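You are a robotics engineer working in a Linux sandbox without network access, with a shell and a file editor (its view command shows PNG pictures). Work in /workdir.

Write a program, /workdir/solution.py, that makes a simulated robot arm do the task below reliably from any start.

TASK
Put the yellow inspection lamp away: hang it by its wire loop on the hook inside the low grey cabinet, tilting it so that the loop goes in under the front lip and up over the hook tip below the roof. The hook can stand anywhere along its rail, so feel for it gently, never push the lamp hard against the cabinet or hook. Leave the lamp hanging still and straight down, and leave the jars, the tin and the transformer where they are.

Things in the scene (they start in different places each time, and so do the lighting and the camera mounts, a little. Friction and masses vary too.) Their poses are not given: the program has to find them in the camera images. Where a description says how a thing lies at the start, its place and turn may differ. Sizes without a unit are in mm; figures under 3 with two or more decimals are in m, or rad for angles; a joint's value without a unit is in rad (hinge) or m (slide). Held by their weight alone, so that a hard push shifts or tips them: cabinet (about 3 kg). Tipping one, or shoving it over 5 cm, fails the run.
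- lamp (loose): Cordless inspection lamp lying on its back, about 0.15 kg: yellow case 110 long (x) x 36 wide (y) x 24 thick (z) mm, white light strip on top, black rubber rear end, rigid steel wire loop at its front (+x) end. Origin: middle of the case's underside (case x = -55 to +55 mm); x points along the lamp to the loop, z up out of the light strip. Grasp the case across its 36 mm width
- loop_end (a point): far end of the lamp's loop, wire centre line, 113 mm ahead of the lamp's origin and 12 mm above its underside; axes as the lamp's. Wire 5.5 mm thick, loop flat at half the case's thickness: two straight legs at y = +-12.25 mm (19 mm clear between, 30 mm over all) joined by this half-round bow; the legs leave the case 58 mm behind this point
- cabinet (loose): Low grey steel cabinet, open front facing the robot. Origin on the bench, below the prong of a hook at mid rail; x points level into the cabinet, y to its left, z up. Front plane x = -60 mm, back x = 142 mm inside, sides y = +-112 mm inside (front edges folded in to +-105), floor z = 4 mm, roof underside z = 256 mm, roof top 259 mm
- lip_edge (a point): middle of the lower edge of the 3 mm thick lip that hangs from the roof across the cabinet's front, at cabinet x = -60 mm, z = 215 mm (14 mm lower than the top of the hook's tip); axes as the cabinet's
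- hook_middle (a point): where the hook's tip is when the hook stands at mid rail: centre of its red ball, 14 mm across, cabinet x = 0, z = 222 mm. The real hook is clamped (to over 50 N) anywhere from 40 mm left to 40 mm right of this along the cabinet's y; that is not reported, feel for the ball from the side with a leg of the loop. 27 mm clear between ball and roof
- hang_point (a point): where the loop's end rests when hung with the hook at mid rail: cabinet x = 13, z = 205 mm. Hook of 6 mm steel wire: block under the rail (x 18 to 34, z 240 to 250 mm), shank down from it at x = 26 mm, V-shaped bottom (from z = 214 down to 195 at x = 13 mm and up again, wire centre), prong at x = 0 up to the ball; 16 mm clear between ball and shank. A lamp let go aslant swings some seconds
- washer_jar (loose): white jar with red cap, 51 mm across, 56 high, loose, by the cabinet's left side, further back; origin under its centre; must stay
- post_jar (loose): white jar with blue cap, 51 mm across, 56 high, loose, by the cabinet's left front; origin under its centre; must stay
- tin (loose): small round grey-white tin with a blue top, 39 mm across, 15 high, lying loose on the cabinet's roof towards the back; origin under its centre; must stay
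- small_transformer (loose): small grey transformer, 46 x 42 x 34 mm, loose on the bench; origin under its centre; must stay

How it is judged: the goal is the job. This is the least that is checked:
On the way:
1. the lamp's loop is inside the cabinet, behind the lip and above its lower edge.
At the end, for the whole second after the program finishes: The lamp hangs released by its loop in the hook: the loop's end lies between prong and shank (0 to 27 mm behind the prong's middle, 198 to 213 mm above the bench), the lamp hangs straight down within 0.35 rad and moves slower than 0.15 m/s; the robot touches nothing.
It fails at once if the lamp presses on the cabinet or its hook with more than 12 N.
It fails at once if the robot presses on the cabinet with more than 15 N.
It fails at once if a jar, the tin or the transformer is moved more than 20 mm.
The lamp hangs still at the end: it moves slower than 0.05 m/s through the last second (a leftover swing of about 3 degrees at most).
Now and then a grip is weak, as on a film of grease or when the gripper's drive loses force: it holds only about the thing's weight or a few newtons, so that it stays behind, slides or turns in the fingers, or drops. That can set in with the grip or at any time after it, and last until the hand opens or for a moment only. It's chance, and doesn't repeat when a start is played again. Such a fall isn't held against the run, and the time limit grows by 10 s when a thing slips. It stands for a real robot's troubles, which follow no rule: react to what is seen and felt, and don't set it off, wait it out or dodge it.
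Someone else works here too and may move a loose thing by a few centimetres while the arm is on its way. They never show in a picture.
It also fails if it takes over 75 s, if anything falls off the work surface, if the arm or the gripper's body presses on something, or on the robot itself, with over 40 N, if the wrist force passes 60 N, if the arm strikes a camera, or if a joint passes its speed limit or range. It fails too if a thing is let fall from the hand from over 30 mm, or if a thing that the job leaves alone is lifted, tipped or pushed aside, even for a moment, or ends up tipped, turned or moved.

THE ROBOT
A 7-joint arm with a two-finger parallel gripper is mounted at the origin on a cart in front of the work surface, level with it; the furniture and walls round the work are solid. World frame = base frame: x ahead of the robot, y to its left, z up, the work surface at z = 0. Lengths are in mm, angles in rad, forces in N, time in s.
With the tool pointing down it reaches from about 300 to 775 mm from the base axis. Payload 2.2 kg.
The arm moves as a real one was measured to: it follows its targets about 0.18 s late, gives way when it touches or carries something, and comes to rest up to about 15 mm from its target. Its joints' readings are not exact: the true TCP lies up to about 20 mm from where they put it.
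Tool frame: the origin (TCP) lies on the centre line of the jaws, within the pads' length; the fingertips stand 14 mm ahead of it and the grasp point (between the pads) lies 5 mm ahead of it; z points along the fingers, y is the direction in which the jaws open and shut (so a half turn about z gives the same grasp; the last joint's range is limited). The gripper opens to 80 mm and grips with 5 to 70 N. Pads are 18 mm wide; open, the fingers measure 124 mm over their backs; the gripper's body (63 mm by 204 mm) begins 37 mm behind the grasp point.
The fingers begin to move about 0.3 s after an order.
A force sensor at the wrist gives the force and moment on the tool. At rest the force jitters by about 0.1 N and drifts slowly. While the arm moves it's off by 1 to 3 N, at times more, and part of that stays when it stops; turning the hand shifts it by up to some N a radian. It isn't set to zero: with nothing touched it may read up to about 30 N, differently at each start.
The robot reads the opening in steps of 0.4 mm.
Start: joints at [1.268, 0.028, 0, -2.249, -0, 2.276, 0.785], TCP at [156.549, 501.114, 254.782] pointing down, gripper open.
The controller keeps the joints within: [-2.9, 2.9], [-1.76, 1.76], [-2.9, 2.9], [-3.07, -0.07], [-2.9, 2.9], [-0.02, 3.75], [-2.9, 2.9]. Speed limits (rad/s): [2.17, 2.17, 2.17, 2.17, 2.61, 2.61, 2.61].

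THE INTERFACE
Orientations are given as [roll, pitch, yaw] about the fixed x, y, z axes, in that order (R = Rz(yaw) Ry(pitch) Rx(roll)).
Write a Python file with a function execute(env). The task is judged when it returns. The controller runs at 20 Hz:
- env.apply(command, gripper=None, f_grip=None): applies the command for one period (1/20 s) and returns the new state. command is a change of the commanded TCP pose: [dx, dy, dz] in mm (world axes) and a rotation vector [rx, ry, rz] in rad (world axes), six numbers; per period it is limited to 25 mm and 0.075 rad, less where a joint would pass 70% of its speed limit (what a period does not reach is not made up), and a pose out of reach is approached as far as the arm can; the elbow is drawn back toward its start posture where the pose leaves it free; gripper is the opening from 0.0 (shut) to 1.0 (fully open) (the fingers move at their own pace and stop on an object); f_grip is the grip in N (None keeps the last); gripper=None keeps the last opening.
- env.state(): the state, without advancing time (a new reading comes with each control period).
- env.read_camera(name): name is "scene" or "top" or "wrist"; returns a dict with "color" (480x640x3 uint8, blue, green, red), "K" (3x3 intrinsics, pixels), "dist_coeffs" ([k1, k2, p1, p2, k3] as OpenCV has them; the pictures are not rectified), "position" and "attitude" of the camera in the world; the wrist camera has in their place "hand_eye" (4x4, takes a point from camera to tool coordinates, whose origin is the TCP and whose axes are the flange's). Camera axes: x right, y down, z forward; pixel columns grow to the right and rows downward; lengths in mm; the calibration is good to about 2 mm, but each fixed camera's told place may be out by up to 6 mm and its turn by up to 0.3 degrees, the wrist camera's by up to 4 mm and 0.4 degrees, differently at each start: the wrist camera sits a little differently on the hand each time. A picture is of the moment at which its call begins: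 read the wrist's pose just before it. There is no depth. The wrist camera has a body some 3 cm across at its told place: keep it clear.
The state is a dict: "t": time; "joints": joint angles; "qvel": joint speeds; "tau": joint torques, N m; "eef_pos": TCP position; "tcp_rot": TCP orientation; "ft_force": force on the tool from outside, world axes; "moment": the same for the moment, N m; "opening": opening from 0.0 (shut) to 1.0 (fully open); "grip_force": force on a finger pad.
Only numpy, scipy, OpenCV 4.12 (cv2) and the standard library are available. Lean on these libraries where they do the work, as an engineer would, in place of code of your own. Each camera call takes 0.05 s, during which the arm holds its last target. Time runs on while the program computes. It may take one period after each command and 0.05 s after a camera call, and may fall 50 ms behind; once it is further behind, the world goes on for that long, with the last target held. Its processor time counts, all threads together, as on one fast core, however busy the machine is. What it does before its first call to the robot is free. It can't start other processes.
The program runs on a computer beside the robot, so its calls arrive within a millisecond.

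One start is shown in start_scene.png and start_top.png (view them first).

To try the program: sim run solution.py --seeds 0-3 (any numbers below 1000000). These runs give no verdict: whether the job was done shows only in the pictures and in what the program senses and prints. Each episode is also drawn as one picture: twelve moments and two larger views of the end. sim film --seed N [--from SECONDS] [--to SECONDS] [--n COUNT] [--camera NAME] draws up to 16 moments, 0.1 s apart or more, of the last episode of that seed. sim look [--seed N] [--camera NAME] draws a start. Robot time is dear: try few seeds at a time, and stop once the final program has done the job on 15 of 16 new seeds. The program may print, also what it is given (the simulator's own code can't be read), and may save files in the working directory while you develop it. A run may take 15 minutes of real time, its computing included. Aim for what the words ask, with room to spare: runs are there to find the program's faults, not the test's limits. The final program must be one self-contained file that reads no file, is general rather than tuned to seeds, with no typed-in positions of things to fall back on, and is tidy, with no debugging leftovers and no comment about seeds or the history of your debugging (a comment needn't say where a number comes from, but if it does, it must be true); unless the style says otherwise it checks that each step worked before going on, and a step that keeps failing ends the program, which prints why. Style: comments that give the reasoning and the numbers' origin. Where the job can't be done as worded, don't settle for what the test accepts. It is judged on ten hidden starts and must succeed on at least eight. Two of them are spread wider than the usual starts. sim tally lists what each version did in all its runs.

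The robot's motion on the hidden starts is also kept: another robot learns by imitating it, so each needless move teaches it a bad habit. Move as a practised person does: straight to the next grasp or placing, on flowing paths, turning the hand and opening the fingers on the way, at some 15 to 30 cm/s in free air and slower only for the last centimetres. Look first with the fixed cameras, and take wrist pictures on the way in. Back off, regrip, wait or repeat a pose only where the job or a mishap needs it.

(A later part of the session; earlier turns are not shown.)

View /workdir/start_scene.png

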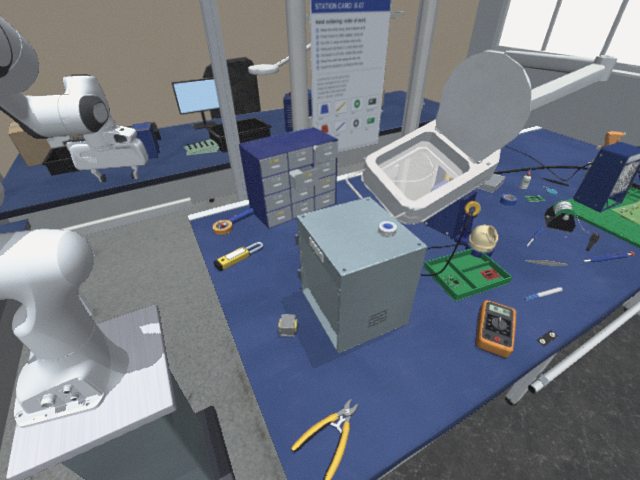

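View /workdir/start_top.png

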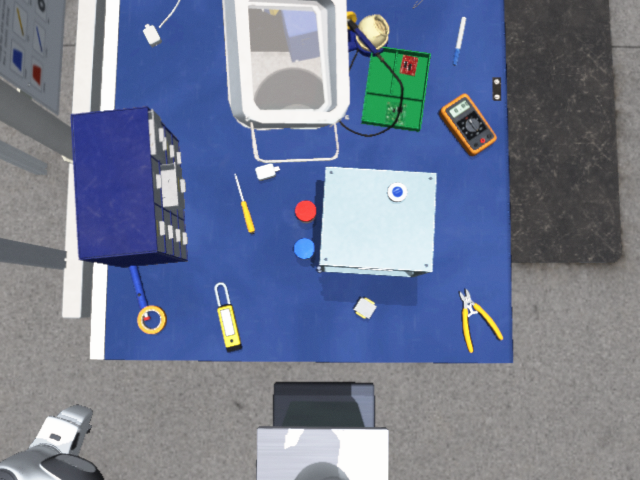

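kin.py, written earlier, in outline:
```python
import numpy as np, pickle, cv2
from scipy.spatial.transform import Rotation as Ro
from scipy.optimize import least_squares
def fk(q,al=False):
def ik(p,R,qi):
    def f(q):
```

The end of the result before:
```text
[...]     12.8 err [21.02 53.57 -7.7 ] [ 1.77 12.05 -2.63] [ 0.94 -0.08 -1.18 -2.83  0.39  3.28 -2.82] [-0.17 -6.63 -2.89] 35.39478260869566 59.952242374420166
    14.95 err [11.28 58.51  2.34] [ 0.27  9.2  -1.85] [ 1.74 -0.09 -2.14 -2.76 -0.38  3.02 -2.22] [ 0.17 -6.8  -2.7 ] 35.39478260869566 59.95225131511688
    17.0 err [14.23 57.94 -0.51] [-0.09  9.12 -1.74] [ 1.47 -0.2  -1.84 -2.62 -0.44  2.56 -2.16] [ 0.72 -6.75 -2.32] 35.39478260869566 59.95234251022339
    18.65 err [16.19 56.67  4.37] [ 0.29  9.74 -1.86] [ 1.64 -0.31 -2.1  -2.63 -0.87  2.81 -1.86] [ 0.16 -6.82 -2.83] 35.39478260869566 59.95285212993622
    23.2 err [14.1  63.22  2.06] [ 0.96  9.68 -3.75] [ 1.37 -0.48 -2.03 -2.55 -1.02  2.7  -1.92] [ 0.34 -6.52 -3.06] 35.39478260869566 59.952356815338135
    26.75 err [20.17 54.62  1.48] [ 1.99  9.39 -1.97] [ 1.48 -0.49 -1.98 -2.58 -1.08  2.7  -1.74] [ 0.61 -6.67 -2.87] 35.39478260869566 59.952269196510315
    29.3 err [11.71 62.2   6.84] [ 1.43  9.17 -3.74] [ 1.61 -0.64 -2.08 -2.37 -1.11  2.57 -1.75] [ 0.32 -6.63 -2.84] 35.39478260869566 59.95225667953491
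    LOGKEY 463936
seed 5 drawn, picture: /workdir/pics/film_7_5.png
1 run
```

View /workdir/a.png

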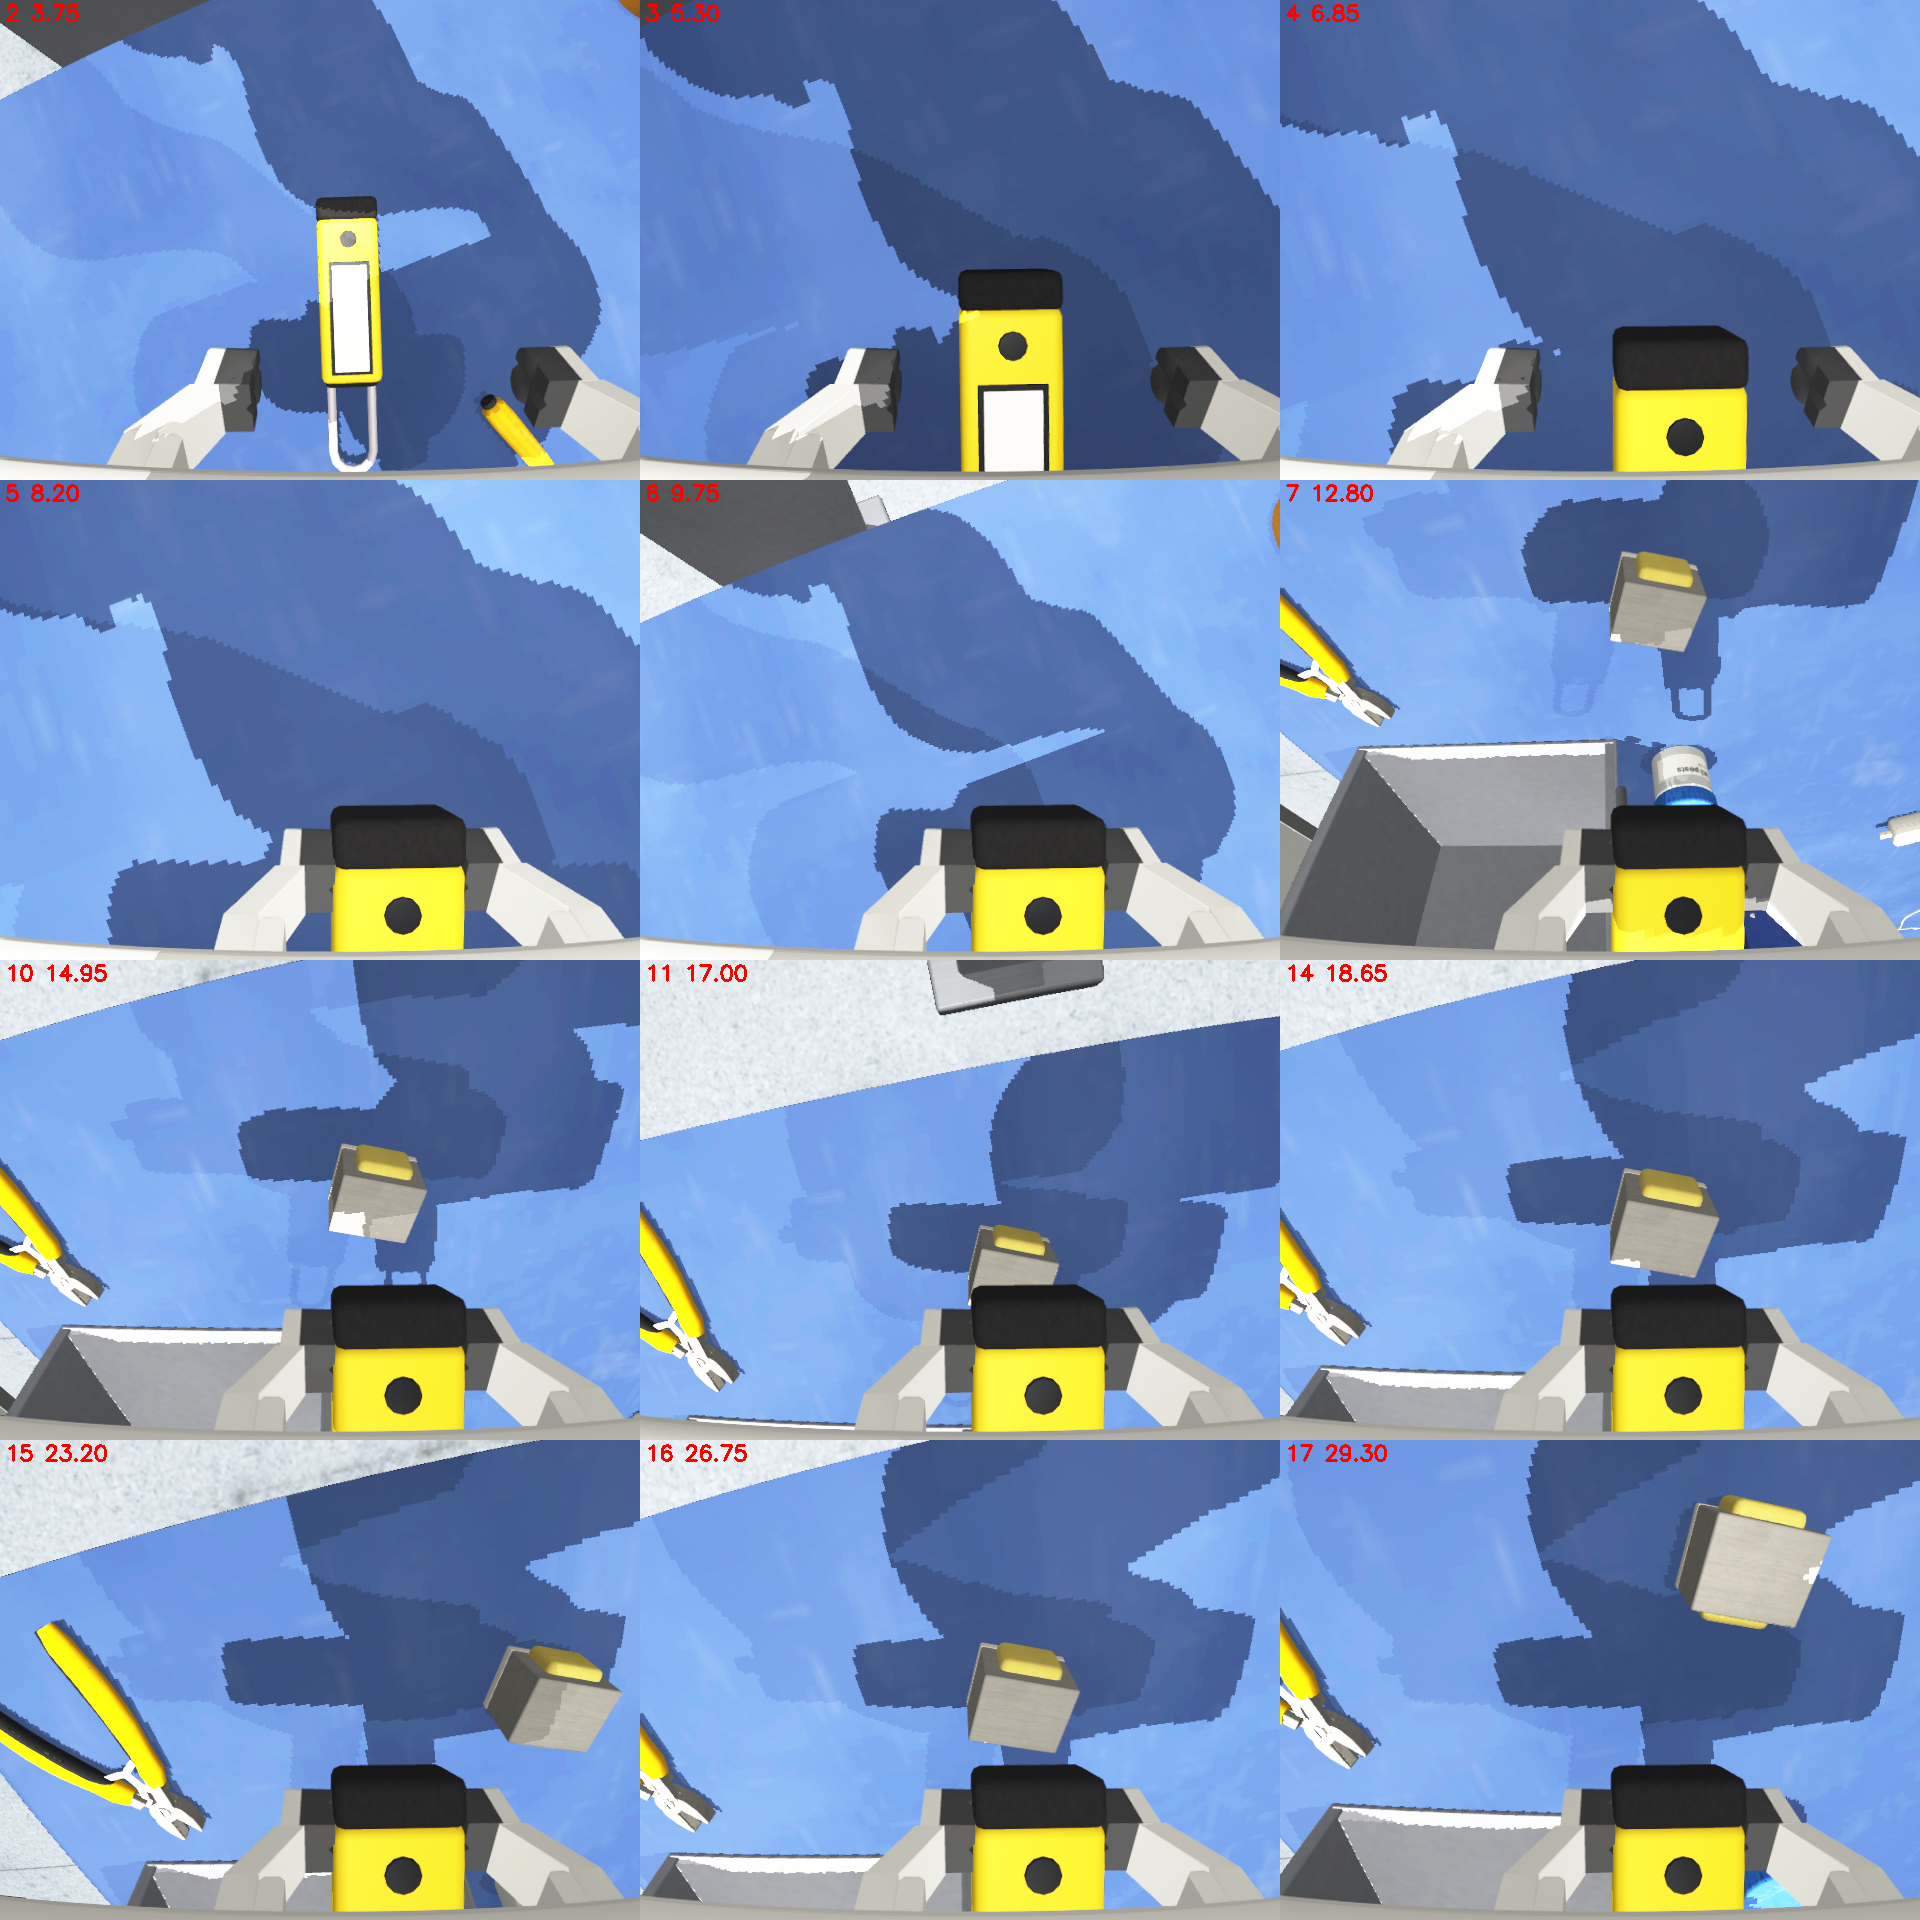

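```bash
cd /workdir; python3 - <<'E'
import pickle,numpy as np
np.set_printoptions(precision=2,suppress=True,linewidth=170)
L=pickle.load(open('d/r5.pkl','rb'))
for s in L['s'][:330:5]: print(round(s['t'],2),s['joints'],s['eef_pos'],s['ft_force'],s['moment'])
print()
for s in L['s']:
    if 18.7<s['t']<22: print(round(s['t'],2),s['eef_pos'],s['cmd'][:3],s['ft_force'],s['moment'])
try:
    import matplotlib; print('mpl')
except Exception as e: print(e)
E
```

View /workdir/pics/film_7_5.png

```text
0.3 [ 1.27  0.03  0.   -2.25  0.    2.28  0.79] [156.65 501.43 255.54] [ 0.89 -5.38 -1.08] [-0.31 -0.1   0.22]
0.55 [ 1.27  0.03 -0.   -2.25  0.    2.28  0.78] [158.03 500.98 255.5 ] [ 0.27 -4.94 -1.03] [-0.26 -0.07  0.2 ]
0.8 [ 1.25  0.03 -0.02 -2.27  0.    2.29  0.7 ] [174.92 491.45 249.56] [ 0.82 -3.75 -1.62] [-0.26 -0.07  0.23]
1.05 [ 1.21  0.01 -0.06 -2.32  0.02  2.34  0.51] [206.82 466.22 239.2 ] [-1.47 -4.88 -0.7 ] [-0.34 -0.08  0.23]
1.3 [ 1.16 -0.02 -0.12 -2.39  0.08  2.39  0.23] [245.72 428.67 229.7 ] [ 0.45 -3.67 -0.63] [-0.37 -0.16  0.23]
1.55 [ 1.09 -0.04 -0.19 -2.44  0.15  2.41 -0.13] [289.94 382.85 218.23] [ 1.51 -5.04 -2.01] [-0.43 -0.22  0.22]
1.8 [ 1.01 -0.03 -0.27 -2.46  0.24  2.41 -0.52] [336.1  332.05 209.8 ] [ 0.9  -7.02 -1.46] [-0.5  -0.3   0.22]
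2.05 [ 0.91  0.   -0.33 -2.45  0.3   2.37 -0.92] [376.59 276.86 196.53] [ 2.71 -6.81  0.06] [-0.65 -0.35  0.23]
2.3 [ 0.79  0.09 -0.36 -2.36  0.35  2.29 -1.27] [420.05 229.05 185.19] [ 0.81 -7.28 -0.79] [-0.69 -0.41  0.19]
2.55 [ 0.67  0.2  -0.36 -2.24  0.36  2.19 -1.55] [463.04 185.56 174.24] [ 1.47 -7.27 -0.9 ] [-0.69 -0.5   0.18]
2.8 [ 0.55  0.31 -0.33 -2.11  0.36  2.1  -1.77] [499.9  149.85 163.92] [ 2.13 -6.82 -0.83] [-0.74 -0.58  0.17]
3.05 [ 0.45  0.4  -0.3  -1.99  0.36  2.04 -1.92] [527.65 127.14 155.  ] [ 1.65 -7.41 -2.12] [-0.74 -0.65  0.16]
3.3 [ 0.38  0.45 -0.26 -1.92  0.34  2.   -1.99] [544.17 114.16 149.1 ] [ 1.4  -7.18  0.54] [-0.77 -0.68  0.17]
3.55 [ 0.35  0.46 -0.22 -1.9   0.33  1.99 -2.  ] [548.61 113.19 147.61] [ 1.42 -7.36 -1.24] [-0.74 -0.67  0.16]
3.85 [ 0.31  0.46 -0.18 -1.89  0.31  1.99 -2.  ] [549.01 114.19 147.47] [ 1.04 -7.49 -1.15] [-0.77 -0.65  0.16]
4.1 [ 0.29  0.47 -0.16 -1.89  0.3   1.99 -2.  ] [547.93 114.65 145.18] [ 1.   -7.11 -0.15] [-0.75 -0.66  0.16]
4.35 [ 0.28  0.5  -0.13 -1.91  0.3   2.03 -2.  ] [542.61 119.36 123.08] [ 2.54 -6.41  0.73] [-0.72 -0.69  0.15]
4.6 [ 0.26  0.54 -0.09 -1.95  0.3   2.12 -2.  ] [528.42 125.13  84.71] [ 2.06 -6.45 -1.37] [-0.73 -0.69  0.16]
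4.85 [ 0.25  0.57 -0.07 -1.99  0.3   2.19 -2.  ] [516.87 129.3   57.64] [ 0.01 -5.85 -1.86] [-0.7  -0.71  0.16]
5.1 [ 0.24  0.58 -0.05 -1.99  0.3   2.2  -2.  ] [515.07 130.19  52.91] [ 1.55 -6.13 -0.72] [-0.71 -0.71  0.16]
5.4 [ 0.22  0.58 -0.03 -1.99  0.29  2.2  -2.  ] [515.49 129.34  52.89] [ 1.63 -6.79 -1.05] [-0.72 -0.72  0.17]
5.65 [ 0.21  0.58 -0.02 -1.99  0.28  2.21 -2.  ] [515.28 129.68  52.45] [ 1.4  -7.25 -1.12] [-0.75 -0.72  0.16]
5.9 [ 0.2   0.58 -0.01 -2.01  0.28  2.23 -2.  ] [510.64 130.28  46.21] [ 1.23 -6.98 -0.17] [-0.72 -0.71  0.16]
6.15 [ 0.19  0.6   0.01 -2.03  0.28  2.26 -2.  ] [503.9  131.28  33.73] [ 1.26 -6.67 -1.02] [-0.75 -0.69  0.16]
6.4 [ 0.18  0.61  0.02 -2.04  0.28  2.29 -2.  ] [499.13 132.04  24.21] [ 1.17 -6.64 -1.42] [-0.71 -0.7   0.15]
6.65 [ 0.17  0.61  0.03 -2.04  0.27  2.29 -2.  ] [498.51 132.04  22.64] [ 1.91 -6.83 -0.6 ] [-0.72 -0.69  0.16]
6.95 [ 0.16  0.61  0.04 -2.04  0.27  2.29 -2.  ] [498.69 131.81  22.79] [ 1.75 -6.79 -1.12] [-0.73 -0.72  0.15]
7.2 [ 0.16  0.61  0.04 -2.04  0.26  2.29 -2.  ] [498.81 131.7   22.9 ] [ 1.3  -6.97 -0.94] [-0.74 -0.71  0.16]
7.45 [ 0.15  0.61  0.05 -2.04  0.26  2.29 -2.  ] [498.84 131.67  22.97] [ 1.22 -7.27 -1.15] [-0.75 -0.69  0.15]
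7.7 [ 0.15  0.61  0.05 -2.04  0.25  2.29 -2.  ] [498.85 131.59  23.03] [ 1.14 -7.37 -1.75] [-0.8  -0.71  0.14]
7.95 [ 0.14  0.61  0.06 -2.04  0.25  2.29 -2.  ] [498.8  131.53  23.01] [ 1.24 -7.   -1.4 ] [-0.75 -0.71  0.14]
8.2 [ 0.14  0.61  0.06 -2.04  0.25  2.3  -2.  ] [498.79 131.49  23.01] [ 1.23 -6.92 -1.47] [-0.75 -0.73  0.13]
8.5 [ 0.13  0.61  0.07 -2.04  0.24  2.3  -1.99] [498.78 131.5   23.08] [ 1.33 -7.03 -2.67] [-0.79 -0.8   0.16]
8.75 [ 0.13  0.59  0.07 -2.04  0.24  2.28 -1.98] [502.09 133.21  36.71] [ 2.37 -7.18 -3.67] [-0.79 -0.79  0.15]
9.0 [ 0.13  0.5   0.08 -2.04  0.23  2.19 -1.97] [507.41 135.67  81.65] [ 0.68 -7.47 -2.25] [-0.76 -0.77  0.13]
9.25 [ 0.12  0.42  0.08 -2.04  0.23  2.12 -1.95] [508.61 136.41 122.54] [ 1.21 -7.08 -1.51] [-0.76 -0.73  0.14]
9.5 [ 0.12  0.39  0.08 -2.05  0.23  2.1  -1.95] [506.84 136.1  133.63] [ 1.37 -7.31 -2.58] [-0.78 -0.76  0.15]
9.75 [ 0.12  0.39  0.08 -2.06  0.23  2.1  -1.95] [504.49 135.65 131.95] [ 1.58 -6.95 -2.74] [-0.78 -0.78  0.16]
10.05 [ 0.12  0.39  0.08 -2.06  0.23  2.1  -1.95] [504.1  134.61 131.58] [ 1.57 -6.54 -2.34] [-0.73 -0.8   0.14]
10.3 [ 0.11  0.37  0.07 -2.1   0.2   2.14 -1.95] [502.83 122.75 131.19] [ 1.26 -6.23 -3.71] [-0.71 -0.75  0.12]
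10.55 [ 0.09  0.3   0.06 -2.2   0.16  2.26 -1.96] [498.17  94.83 134.06] [ 1.01 -6.15 -2.81] [-0.65 -0.56  0.09]
10.8 [ 0.07  0.21  0.02 -2.34  0.11  2.42 -2.01] [488.68  53.89 138.74] [ 2.4  -6.01 -3.07] [-0.57 -0.3   0.02]
11.05 [ 0.03  0.12 -0.02 -2.49  0.06  2.62 -2.08] [475.23   5.85 144.04] [ 1.28 -5.65 -1.68] [-0.47 -0.02 -0.04]
11.3 [-0.02  0.04 -0.07 -2.64  0.02  2.85 -2.18] [459.11 -44.25 149.67] [-0.22 -5.12 -3.77] [-0.34  0.31 -0.12]
11.55 [-0.03  0.   -0.14 -2.75  0.16  3.07 -2.43] [441.84 -90.69 154.92] [-0.49 -7.91 -2.54] [-0.39  0.62 -0.21]
11.8 [ 0.21 -0.01 -0.38 -2.78  0.45  3.15 -2.73] [ 434.14 -111.77  160.02] [-0.88 -7.22 -3.33] [-0.23  0.76 -0.24]
12.05 [ 0.56 -0.02 -0.74 -2.78  0.49  3.19 -2.81] [ 434.21 -120.98  166.86] [ 0.46 -5.82 -3.37] [-0.12  0.81 -0.22]
12.3 [ 0.85 -0.05 -1.07 -2.81  0.45  3.26 -2.82] [ 430.07 -135.73  172.34] [-0.72 -6.15 -2.87] [-0.14  0.87 -0.29]
12.55 [ 0.93 -0.08 -1.17 -2.83  0.41  3.28 -2.82] [ 423.95 -138.83  170.52] [-0.55 -6.89 -3.72] [-0.12  0.93 -0.28]
12.8 [ 0.94 -0.08 -1.18 -2.83  0.39  3.28 -2.82] [ 423.28 -137.63  169.8 ] [-0.17 -6.63 -2.89] [-0.13  0.9  -0.28]
13.2 [ 0.94 -0.08 -1.18 -2.83  0.38  3.28 -2.82] [ 423.19 -137.71  169.61] [ 0.03 -6.42 -3.77] [-0.12  0.89 -0.27]
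13.45 [ 0.96 -0.08 -1.22 -2.83  0.36  3.26 -2.81] [ 420.83 -136.71  165.82] [ 0.44 -6.34 -2.93] [-0.16  0.86 -0.28]
13.7 [ 1.1  -0.08 -1.36 -2.83  0.33  3.21 -2.79] [ 413.3  -132.8   153.26] [-0.3  -6.49 -3.88] [-0.2   0.81 -0.24]
13.95 [ 1.41 -0.07 -1.7  -2.82  0.23  3.16 -2.71] [ 411.11 -131.5   141.94] [ 0.24 -6.69 -3.01] [-0.29  0.68 -0.24]
14.2 [ 1.68 -0.07 -2.02 -2.79 -0.04  3.1  -2.5 ] [ 411.6  -131.01  134.84] [ 0.5  -6.17 -3.08] [-0.29  0.55 -0.21]
14.45 [ 1.77 -0.07 -2.14 -2.77 -0.23  3.05 -2.34] [ 409.03 -132.35  130.9 ] [ 0.38 -6.6  -2.99] [-0.26  0.5  -0.19]
14.7 [ 1.77 -0.08 -2.15 -2.76 -0.32  3.03 -2.26] [ 408.88 -130.76  129.15] [ 0.34 -6.43 -3.07] [-0.23  0.44 -0.18]
14.95 [ 1.74 -0.09 -2.14 -2.76 -0.38  3.02 -2.22] [ 408.22 -131.88  128.08] [ 0.17 -6.8  -2.7 ] [-0.28  0.45 -0.2 ]
15.25 [ 1.7  -0.1  -2.11 -2.75 -0.42  3.01 -2.19] [ 407.89 -131.95  127.26] [-0.54 -6.6  -2.58] [-0.26  0.44 -0.18]
15.5 [ 1.63 -0.11 -2.04 -2.74 -0.42  2.96 -2.18] [ 405.8  -131.25  126.19] [-0.13 -7.06 -3.25] [-0.29  0.36 -0.16]
15.75 [ 1.56 -0.12 -1.95 -2.72 -0.42  2.87 -2.18] [ 402.75 -131.48  125.62] [ 0.26 -6.41 -3.2 ] [-0.3   0.24 -0.14]
16.0 [ 1.51 -0.13 -1.89 -2.68 -0.42  2.76 -2.18] [ 399.59 -131.95  125.8 ] [ 0.56 -7.26 -2.74] [-0.34  0.1  -0.11]
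16.25 [ 1.49 -0.16 -1.87 -2.65 -0.42  2.66 -2.18] [ 397.02 -131.93  126.56] [ 0.87 -7.36 -3.18] [-0.35 -0.04 -0.07]
16.5 [ 1.49 -0.18 -1.86 -2.63 -0.42  2.59 -2.18] [ 395.69 -131.14  127.41] [ 1.29 -6.93 -2.65] [-0.4  -0.14 -0.04]
16.75 [ 1.48 -0.19 -1.85 -2.62 -0.43  2.57 -2.17] [ 395.86 -130.24  127.8 ] [ 0.7  -6.71 -2.5 ] [-0.41 -0.15 -0.05]
17.0 [ 1.47 -0.2  -1.84 -2.62 -0.44  2.56 -2.16] [ 395.76 -130.12  127.58] [ 0.72 -6.75 -2.32] [-0.42 -0.15 -0.06]

18.75 [ 414.24 -133.46  104.81] [-0.01 -0.04  0.  ] [ 0.51 -6.78 -2.99] [-0.31  0.26 -0.14]
18.8 [ 414.09 -133.45  104.57] [-0.02 -0.12  0.  ] [ 0.49 -6.79 -2.93] [-0.32  0.25 -0.14]
18.85 [ 413.96 -133.42  104.39] [-0.03 -0.2   0.  ] [ 0.44 -6.77 -2.89] [-0.32  0.25 -0.14]
18.9 [ 413.84 -133.48  104.27] [-0.04 -0.28  0.  ] [ 0.46 -6.74 -2.84] [-0.33  0.25 -0.14]
18.95 [ 413.72 -133.53  104.18] [-0.05 -0.35  0.  ] [ 0.58 -6.59 -2.78] [-0.32  0.24 -0.13]
19.0 [ 413.63 -133.62  104.14] [-0.06 -0.43  0.  ] [ 0.4  -6.66 -2.83] [-0.31  0.25 -0.14]
19.05 [ 413.56 -133.71  104.12] [-0.08 -0.5   0.  ] [ 0.25 -6.7  -2.79] [-0.32  0.26 -0.15]
19.1 [ 413.42 -133.86  104.07] [-0.09 -0.57  0.  ] [ 0.38 -6.8  -2.91] [-0.31  0.27 -0.14]
19.15 [ 413.28 -134.11  104.05] [-0.1  -0.63  0.  ] [ 0.19 -6.63 -2.8 ] [-0.3   0.27 -0.15]
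19.2 [ 413.03 -134.42  103.98] [-0.11 -0.7   0.  ] [ 0.34 -6.42 -2.65] [-0.3   0.27 -0.15]
19.25 [ 412.7  -134.78  103.85] [-0.12 -0.76  0.  ] [ 0.35 -6.64 -2.56] [-0.31  0.27 -0.14]
19.3 [ 412.34 -135.24  103.73] [-0.12 -0.82  0.  ] [ 0.68 -6.67 -2.8 ] [-0.31  0.25 -0.13]
19.35 [ 411.95 -135.71  103.59] [-0.13 -0.88  0.  ] [ 0.9  -6.33 -3.02] [-0.29  0.24 -0.13]
19.4 [ 411.55 -136.24  103.46] [-0.14 -0.94  0.  ] [ 0.48 -6.63 -2.48] [-0.31  0.25 -0.12]
19.45 [ 411.09 -136.85  103.3 ] [-0.15 -0.99  0.  ] [ 0.62 -6.81 -2.38] [-0.33  0.24 -0.13]
19.5 [ 410.65 -137.49  103.16] [-0.16 -1.04  0.  ] [ 0.61 -6.83 -3.25] [-0.33  0.25 -0.14]
19.55 [ 410.22 -138.18  103.04] [-0.17 -1.09  0.  ] [ 1.05 -6.7  -2.84] [-0.32  0.23 -0.12]
19.6 [ 409.8  -138.95  102.92] [-0.17 -1.14  0.  ] [ 0.75 -6.4  -2.92] [-0.31  0.25 -0.13]
19.65 [ 409.47 -139.83  102.84] [-0.18 -1.19  0.  ] [ 0.79 -6.1  -2.98] [-0.32  0.24 -0.13]
19.7 [ 409.19 -140.83  102.8 ] [-0.19 -1.23  0.  ] [ 0.59 -6.11 -2.97] [-0.31  0.24 -0.12]
19.75 [ 408.99 -141.85  102.8 ] [-0.19 -1.27  0.  ] [ 0.98 -6.65 -2.63] [-0.32  0.24 -0.12]
19.8 [ 408.82 -142.97  102.8 ] [-0.2  -1.31  0.  ] [ 1.01 -6.16 -2.69] [-0.31  0.26 -0.13]
19.85 [ 408.68 -144.12  102.82] [-0.2  -1.35  0.  ] [ 0.53 -6.25 -2.79] [-0.31  0.27 -0.14]
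19.9 [ 408.52 -145.32  102.83] [-0.21 -1.38  0.  ] [ 0.68 -6.56 -3.06] [-0.31  0.26 -0.14]
19.95 [ 408.36 -146.51  102.83] [-0.21 -1.42  0.  ] [ 0.7  -7.02 -3.2 ] [-0.3   0.25 -0.13]
20.0 [ 408.2  -147.78  102.85] [-0.22 -1.45  0.  ] [ 0.62 -6.92 -2.74] [-0.3   0.25 -0.13]
20.05 [ 408.02 -149.04  102.83] [-0.22 -1.48  0.  ] [ 0.06 -6.74 -2.89] [-0.3   0.27 -0.15]
20.1 [ 407.83 -150.41  102.84] [-0.23 -1.51  0.  ] [-0.06 -6.88 -3.13] [-0.29  0.26 -0.13]
20.15 [ 407.66 -151.7   102.84] [-0.23 -1.53  0.  ] [ 0.28 -6.38 -2.97] [-0.28  0.25 -0.13]
20.2 [ 407.47 -153.08  102.84] [-0.23 -1.55  0.  ] [ 0.42 -6.73 -2.84] [-0.31  0.26 -0.13]
20.25 [ 407.29 -154.49  102.85] [-0.24 -1.57  0.  ] [ 0.55 -6.53 -2.89] [-0.31  0.26 -0.13]
20.3 [ 407.07 -155.86  102.84] [-0.24 -1.59  0.  ] [ 0.27 -6.34 -3.23] [-0.31  0.27 -0.14]
20.35 [ 406.91 -157.29  102.87] [-0.24 -1.61  0.  ] [ 0.79 -7.09 -3.11] [-0.29  0.26 -0.13]
20.4 [ 406.72 -158.73  102.89] [-0.25 -1.62  0.  ] [ 0.79 -6.59 -2.89] [-0.31  0.25 -0.14]
20.45 [ 406.53 -160.17  102.89] [-0.25 -1.64  0.  ] [ 0.56 -6.5  -2.96] [-0.3   0.25 -0.13]
20.5 [ 406.34 -161.63  102.91] [-0.25 -1.65  0.  ] [ 1.01 -6.35 -2.79] [-0.3   0.24 -0.12]
20.55 [ 406.15 -163.12  102.93] [-0.25 -1.66  0.  ] [ 0.56 -6.45 -2.64] [-0.31  0.23 -0.12]
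20.6 [ 405.94 -164.63  102.94] [-0.25 -1.66  0.  ] [ 0.64 -6.49 -2.75] [-0.32  0.25 -0.13]
20.65 [ 405.76 -166.15  102.97] [-0.25 -1.67  0.  ] [ 0.49 -7.34 -3.36] [-0.3   0.25 -0.13]
20.7 [ 405.54 -167.67  102.97] [-0.25 -1.67  0.  ] [ 0.53 -7.52 -3.41] [-0.31  0.25 -0.13]
20.75 [ 405.34 -169.2   103.  ] [-0.25 -1.67  0.  ] [ 0.54 -7.01 -3.18] [-0.31  0.24 -0.12]
20.8 [ 405.13 -170.78  103.03] [-0.25 -1.67  0.  ] [-0.35 -6.84 -3.33] [-0.3   0.27 -0.14]
20.85 [ 404.88 -172.37  103.01] [-0.25 -1.66  0.  ] [ 0.76 -6.61 -2.52] [-0.32  0.24 -0.13]
20.9 [ 404.65 -174.01  103.03] [-0.25 -1.66  0.  ] [ 0.43 -6.74 -2.85] [-0.3   0.26 -0.13]
20.95 [ 404.44 -175.65  103.04] [-0.25 -1.65  0.  ] [ 0.83 -6.97 -2.47] [-0.31  0.25 -0.13]
21.0 [ 404.2  -177.26  103.05] [-0.25 -1.64  0.  ] [ 0.54 -6.91 -2.66] [-0.3   0.26 -0.13]
21.05 [ 403.97 -178.93  103.06] [-0.25 -1.62  0.  ] [ 0.62 -6.64 -2.55] [-0.29  0.24 -0.11]
21.1 [ 403.72 -180.54  103.05] [-0.24 -1.61  0.  ] [ 0.79 -6.46 -2.22] [-0.3   0.24 -0.12]
21.15 [ 403.47 -182.18  103.04] [-0.24 -1.59  0.  ] [ 1.04 -7.3  -2.32] [-0.32  0.23 -0.12]
21.2 [ 403.26 -183.8   103.05] [-0.24 -1.57  0.  ] [ 0.84 -7.03 -1.9 ] [-0.32  0.25 -0.13]
21.25 [ 403.02 -185.36  103.04] [-0.23 -1.55  0.  ] [ 1.18 -6.49 -1.74] [-0.32  0.23 -0.12]
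21.3 [ 402.78 -186.92  103.02] [-0.23 -1.53  0.  ] [ 1.14 -6.36 -2.52] [-0.31  0.25 -0.12]
21.35 [ 402.59 -188.47  103.05] [-0.23 -1.51  0.  ] [ 1.15 -5.77 -2.18] [-0.31  0.24 -0.12]
21.4 [ 402.35 -189.98  103.03] [-0.22 -1.48  0.  ] [ 1.15 -6.01 -2.55] [-0.28  0.25 -0.13]
21.45 [ 402.17 -191.47  103.04] [-0.22 -1.45  0.  ] [ 1.1  -6.64 -3.2 ] [-0.29  0.23 -0.11]
21.5 [ 401.94 -192.97  103.04] [-0.21 -1.42  0.  ] [ 0.34 -6.46 -2.68] [-0.31  0.24 -0.11]
21.55 [ 401.73 -194.43  103.04] [-0.21 -1.38  0.  ] [ 0.12 -6.75 -2.97] [-0.29  0.26 -0.13]
21.6 [ 401.51 -195.87  103.04] [-0.2  -1.35  0.  ] [ 0.2  -6.84 -2.26] [-0.32  0.24 -0.12]
21.65 [ 401.32 -197.23  103.03] [-0.2  -1.31  0.  ] [ 0.31 -6.9  -2.78] [-0.32  0.26 -0.12]
21.7 [ 401.15 -198.61  103.05] [-0.19 -1.27  0.  ] [ 0.47 -6.83 -2.92] [-0.3   0.24 -0.11]
21.75 [ 400.96 -199.92  103.05] [-0.19 -1.23  0.  ] [ 0.58 -7.06 -2.65] [-0.3   0.26 -0.13]
21.8 [ 400.78 -201.21  103.05] [-0.18 -1.19  0.  ] [ 0.98 -6.27 -2.68] [-0.3   0.25 -0.12]
21.85 [ 400.58 -202.46  103.03] [-0.17 -1.14  0.  ] [ 0.96 -6.56 -3.07] [-0.29  0.26 -0.13]
21.9 [ 400.43 -203.67  103.05] [-0.17 -1.09  0.  ] [ 0.42 -6.06 -2.66] [-0.29  0.26 -0.12]
21.95 [ 400.28 -204.86  103.05] [-0.16 -1.04  0.  ] [ 0.87 -7.12 -3.08] [-0.32  0.24 -0.12]
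No module named 'matplotlib'
```

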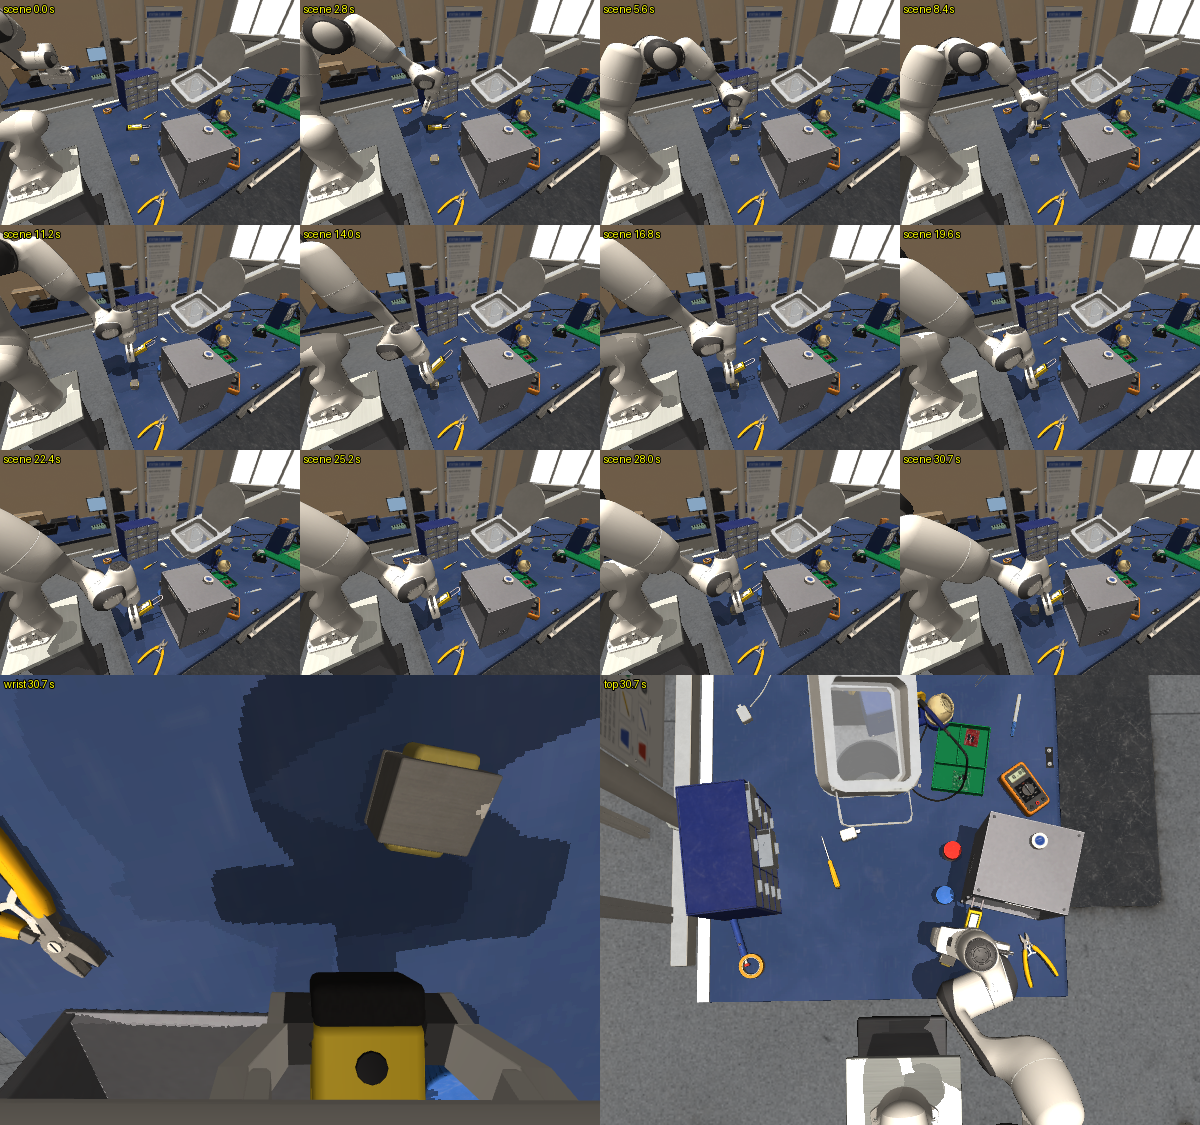

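```bash
cd /workdir; cat > ikm.py <<'E'
from kin import *
LO=np.array([-2.9,-1.76,-2.9,-3.07,-2.9,-.02,-2.9]);HI=np.array([2.9,1.76,2.9,-.07,2.9,3.75,2.9]);VM=np.array([2.17]*4+[2.61]*3)*.7*.05
def jac(q):
    T,L=fk(q,1);Z=np.array([l[:3,2] for l in L]);P=np.array([l[:3,3] for l in L])
    return T,np.r_[np.cross(Z,T[:3,3]-P).T/1000,Z.T]
def ctl(q,cmd,k,it=3):
    T=fk(q);p=T[:3,3]+cmd[:3];R=Ro.from_rotvec(cmd[3:]).as_matrix()@T[:3,:3];x=q.copy()
    for i in range(it):
        T,J=jac(x);e=np.r_[(p-T[:3,3])/1000,Ro.from_matrix(R@T[:3,:3].T).as_rotvec()]
        Jp=J.T@np.linalg.inv(J@J.T+1e-6*np.eye(6))
        x=np.clip(x+Jp@e+(k*(np.eye(7)-Jp@J)@(q0-x) if i==0 else 0),LO,HI)
    s=np.max(np.abs(x-q)/VM)
    return q+(x-q)/max(1,s),s
if __name__=='__main__':
  np.set_printoptions(precision=2,suppress=True,linewidth=170)
  S=pickle.load(open('d/r5.pkl','rb'))['s']
  for i in range(40,len(S)-4,12):
    q=S[i]['joints'];T,J=jac(q);n=np.linalg.svd(J)[2][-1];n*=np.sign(n@(q0-q))
    v=n@(S[i+1]['joints']-S[i-1]['joints'])/2;print(round(S[i]['t'],2),round(n@(q0-q),3),round(v,4),round(v/(n@(q0-q)),3),n,np.linalg.norm(S[i-3]['cmd'][:3]).round(1),np.linalg.svd(J)[1][-1].round(3))
  for k in(.01,.02,.03,.05):
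    q=q0.copy();Q=[]
    for s in S: q,_=ctl(q,s['cmd'],k);Q.append(q)
    E=np.array(Q)[:-3]-np.array([s['joints'] for s in S])[3:];print(k,np.abs(E[:190]).max(0),np.abs(E).max(0),fk(q)[:3,3],S[-1]['eef_pos'])
E
python3 ikm.py
```

```text
2.3 0.074 0.0114 0.154 [-0.7  -0.02  0.7  -0.01 -0.08  0.02  0.06] 13.3 0.197
2.9 0.339 0.0099 0.029 [-0.65 -0.08  0.68 -0.02 -0.26  0.07  0.18] 8.2 0.192
3.5 0.345 0.0094 0.027 [-0.62 -0.07  0.68 -0.02 -0.32  0.08  0.21] 0.0 0.181
4.15 0.242 0.0068 0.028 [-0.62 -0.05  0.68 -0.02 -0.32  0.08  0.21] 4.5 0.181
4.75 0.33 0.0059 0.018 [-0.6  -0.03  0.63 -0.02 -0.4   0.09  0.27] 5.4 0.191
5.4 0.303 0.0056 0.018 [-0.6  -0.01  0.62 -0.02 -0.42  0.09  0.28] 0.0 0.192
6.0 0.292 0.0035 0.012 [-0.6  -0.    0.61 -0.02 -0.43  0.08  0.29] 2.7 0.195
6.6 0.319 0.0025 0.008 [-0.59  0.    0.58 -0.02 -0.46  0.08  0.31] 0.0 0.197
7.25 0.294 0.0018 0.006 [-0.59  0.01  0.58 -0.02 -0.46  0.08  0.31] 0.0 0.196
7.85 0.275 0.0015 0.005 [-0.59  0.02  0.58 -0.02 -0.46  0.08  0.31] 0.0 0.196
8.5 0.259 0.0016 0.006 [-0.59  0.02  0.58 -0.02 -0.46  0.07  0.31] 2.4 0.196
9.1 0.04 -0.0002 -0.006 [ 0.63 -0.02 -0.65  0.01  0.34 -0.06 -0.24] 7.7 0.196
9.7 0.169 -0.0 -0.0 [ 0.65 -0.02 -0.67  0.01  0.29 -0.05 -0.2 ] 0.0 0.197
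10.35 0.218 -0.0033 -0.015 [ 0.66 -0.01 -0.67  0.01  0.28 -0.04 -0.2 ] 5.2 0.202
10.95 0.468 -0.0003 -0.001 [ 0.7   0.   -0.68  0.    0.18 -0.01 -0.13] 9.7 0.226
11.55 0.766 0.0311 0.041 [ 0.71  0.   -0.7   0.    0.02 -0.   -0.02] 9.5 0.06
12.15 2.247 0.03 0.013 [ 0.11 -0.04 -0.27 -0.07 -0.75  0.03  0.59] 4.6 0.005
12.75 2.425 0.0019 0.001 [-0.29  0.01  0.12 -0.06 -0.74  0.01  0.59] 0.0 0.013
13.5 2.36 0.0018 0.001 [-0.2  -0.    0.02 -0.05 -0.77  0.01  0.6 ] 2.0 0.013
14.1 2.391 0.0304 0.013 [-0.39 -0.06  0.23 -0.01 -0.71  0.01  0.53] 2.4 0.013
14.7 2.361 0.0128 0.005 [-0.6  -0.09  0.49  0.03 -0.5  -0.04  0.37] 0.0 0.022
15.35 2.158 0.0144 0.007 [-0.54 -0.12  0.42  0.04 -0.58 -0.06  0.42] 0.3 0.024
15.95 1.915 0.0112 0.006 [-0.51 -0.23  0.41  0.04 -0.58 -0.1   0.41] 0.8 0.031
16.55 1.778 0.0035 0.002 [-0.46 -0.33  0.38  0.04 -0.58 -0.14  0.42] 0.2 0.043
17.3 1.673 0.0025 0.001 [-0.41 -0.36  0.33  0.05 -0.61 -0.16  0.44] 0.0 0.046
17.9 1.668 0.0065 0.004 [-0.45 -0.31  0.37  0.06 -0.59 -0.19  0.42] 2.3 0.056
18.5 1.639 0.0056 0.003 [-0.47 -0.28  0.41  0.08 -0.56 -0.23  0.39] 0.0 0.064
19.15 1.542 0.0065 0.004 [-0.46 -0.3   0.4   0.08 -0.56 -0.25  0.38] 0.4 0.066
19.75 1.421 0.0057 0.004 [-0.44 -0.33  0.38  0.08 -0.56 -0.28  0.38] 1.2 0.069
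20.35 1.316 0.005 0.004 [-0.43 -0.36  0.38  0.08 -0.56 -0.3   0.37] 1.6 0.074
20.95 1.234 0.0027 0.002 [-0.42 -0.38  0.37  0.08 -0.55 -0.32  0.36] 1.7 0.08
21.55 1.182 0.0018 0.002 [-0.41 -0.39  0.37  0.08 -0.55 -0.33  0.35] 1.5 0.086
22.15 1.145 0.0013 0.001 [-0.4  -0.4   0.36  0.08 -0.55 -0.34  0.35] 1.0 0.09
22.75 1.118 0.001 0.001 [-0.4  -0.4   0.36  0.08 -0.55 -0.35  0.34] 0.2 0.093
23.4 1.1 0.0004 0.0 [-0.39 -0.41  0.36  0.08 -0.55 -0.35  0.34] 0.0 0.094
24.0 1.074 0.001 0.001 [-0.39 -0.41  0.35  0.08 -0.55 -0.36  0.34] 1.4 0.094
24.6 1.038 0.0017 0.002 [-0.38 -0.42  0.34  0.08 -0.55 -0.36  0.34] 2.1 0.093
25.2 0.994 0.0016 0.002 [-0.37 -0.43  0.34  0.08 -0.55 -0.37  0.34] 2.2 0.092
25.8 0.961 0.0011 0.001 [-0.37 -0.44  0.33  0.08 -0.55 -0.38  0.34] 1.5 0.09
26.4 0.946 0.0004 0.0 [-0.37 -0.44  0.33  0.08 -0.55 -0.38  0.33] 0.1 0.09
27.05 0.943 0.0 0.0 [-0.37 -0.44  0.33  0.08 -0.55 -0.38  0.33] 0.4 0.09
27.65 0.992 -0.0004 -0.0 [-0.38 -0.43  0.36  0.07 -0.53 -0.38  0.32] 2.7 0.094
28.25 0.989 0.0031 0.003 [-0.4  -0.43  0.39  0.07 -0.51 -0.39  0.29] 2.8 0.116
28.85 0.942 0.0021 0.002 [-0.39 -0.44  0.4   0.06 -0.51 -0.4   0.27] 0.7 0.137
0.01 [0.15 0.07 0.16 0.07 0.1  0.06 0.11] [0.33 0.28 0.32 0.09 0.31 0.21 0.29] [ 480.55 -191.05   88.55] [ 473.21 -178.4    97.76]
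0.02 [0.07 0.07 0.09 0.07 0.07 0.05 0.11] [0.36 0.42 0.37 0.09 0.67 0.27 0.5 ] [ 478.96 -194.41   88.52] [ 473.21 -178.4    97.76]
0.03 [0.13 0.07 0.13 0.07 0.11 0.05 0.11] [0.43 0.47 0.53 0.11 0.87 0.26 0.6 ] [ 474.96 -202.97   88.23] [ 473.21 -178.4    97.76]
0.05 [0.16 0.06 0.16 0.07 0.14 0.05 0.11] [0.51 0.51 0.63 0.12 0.94 0.27 0.56] [ 471.39 -211.53   87.72] [ 473.21 -178.4    97.76]
```

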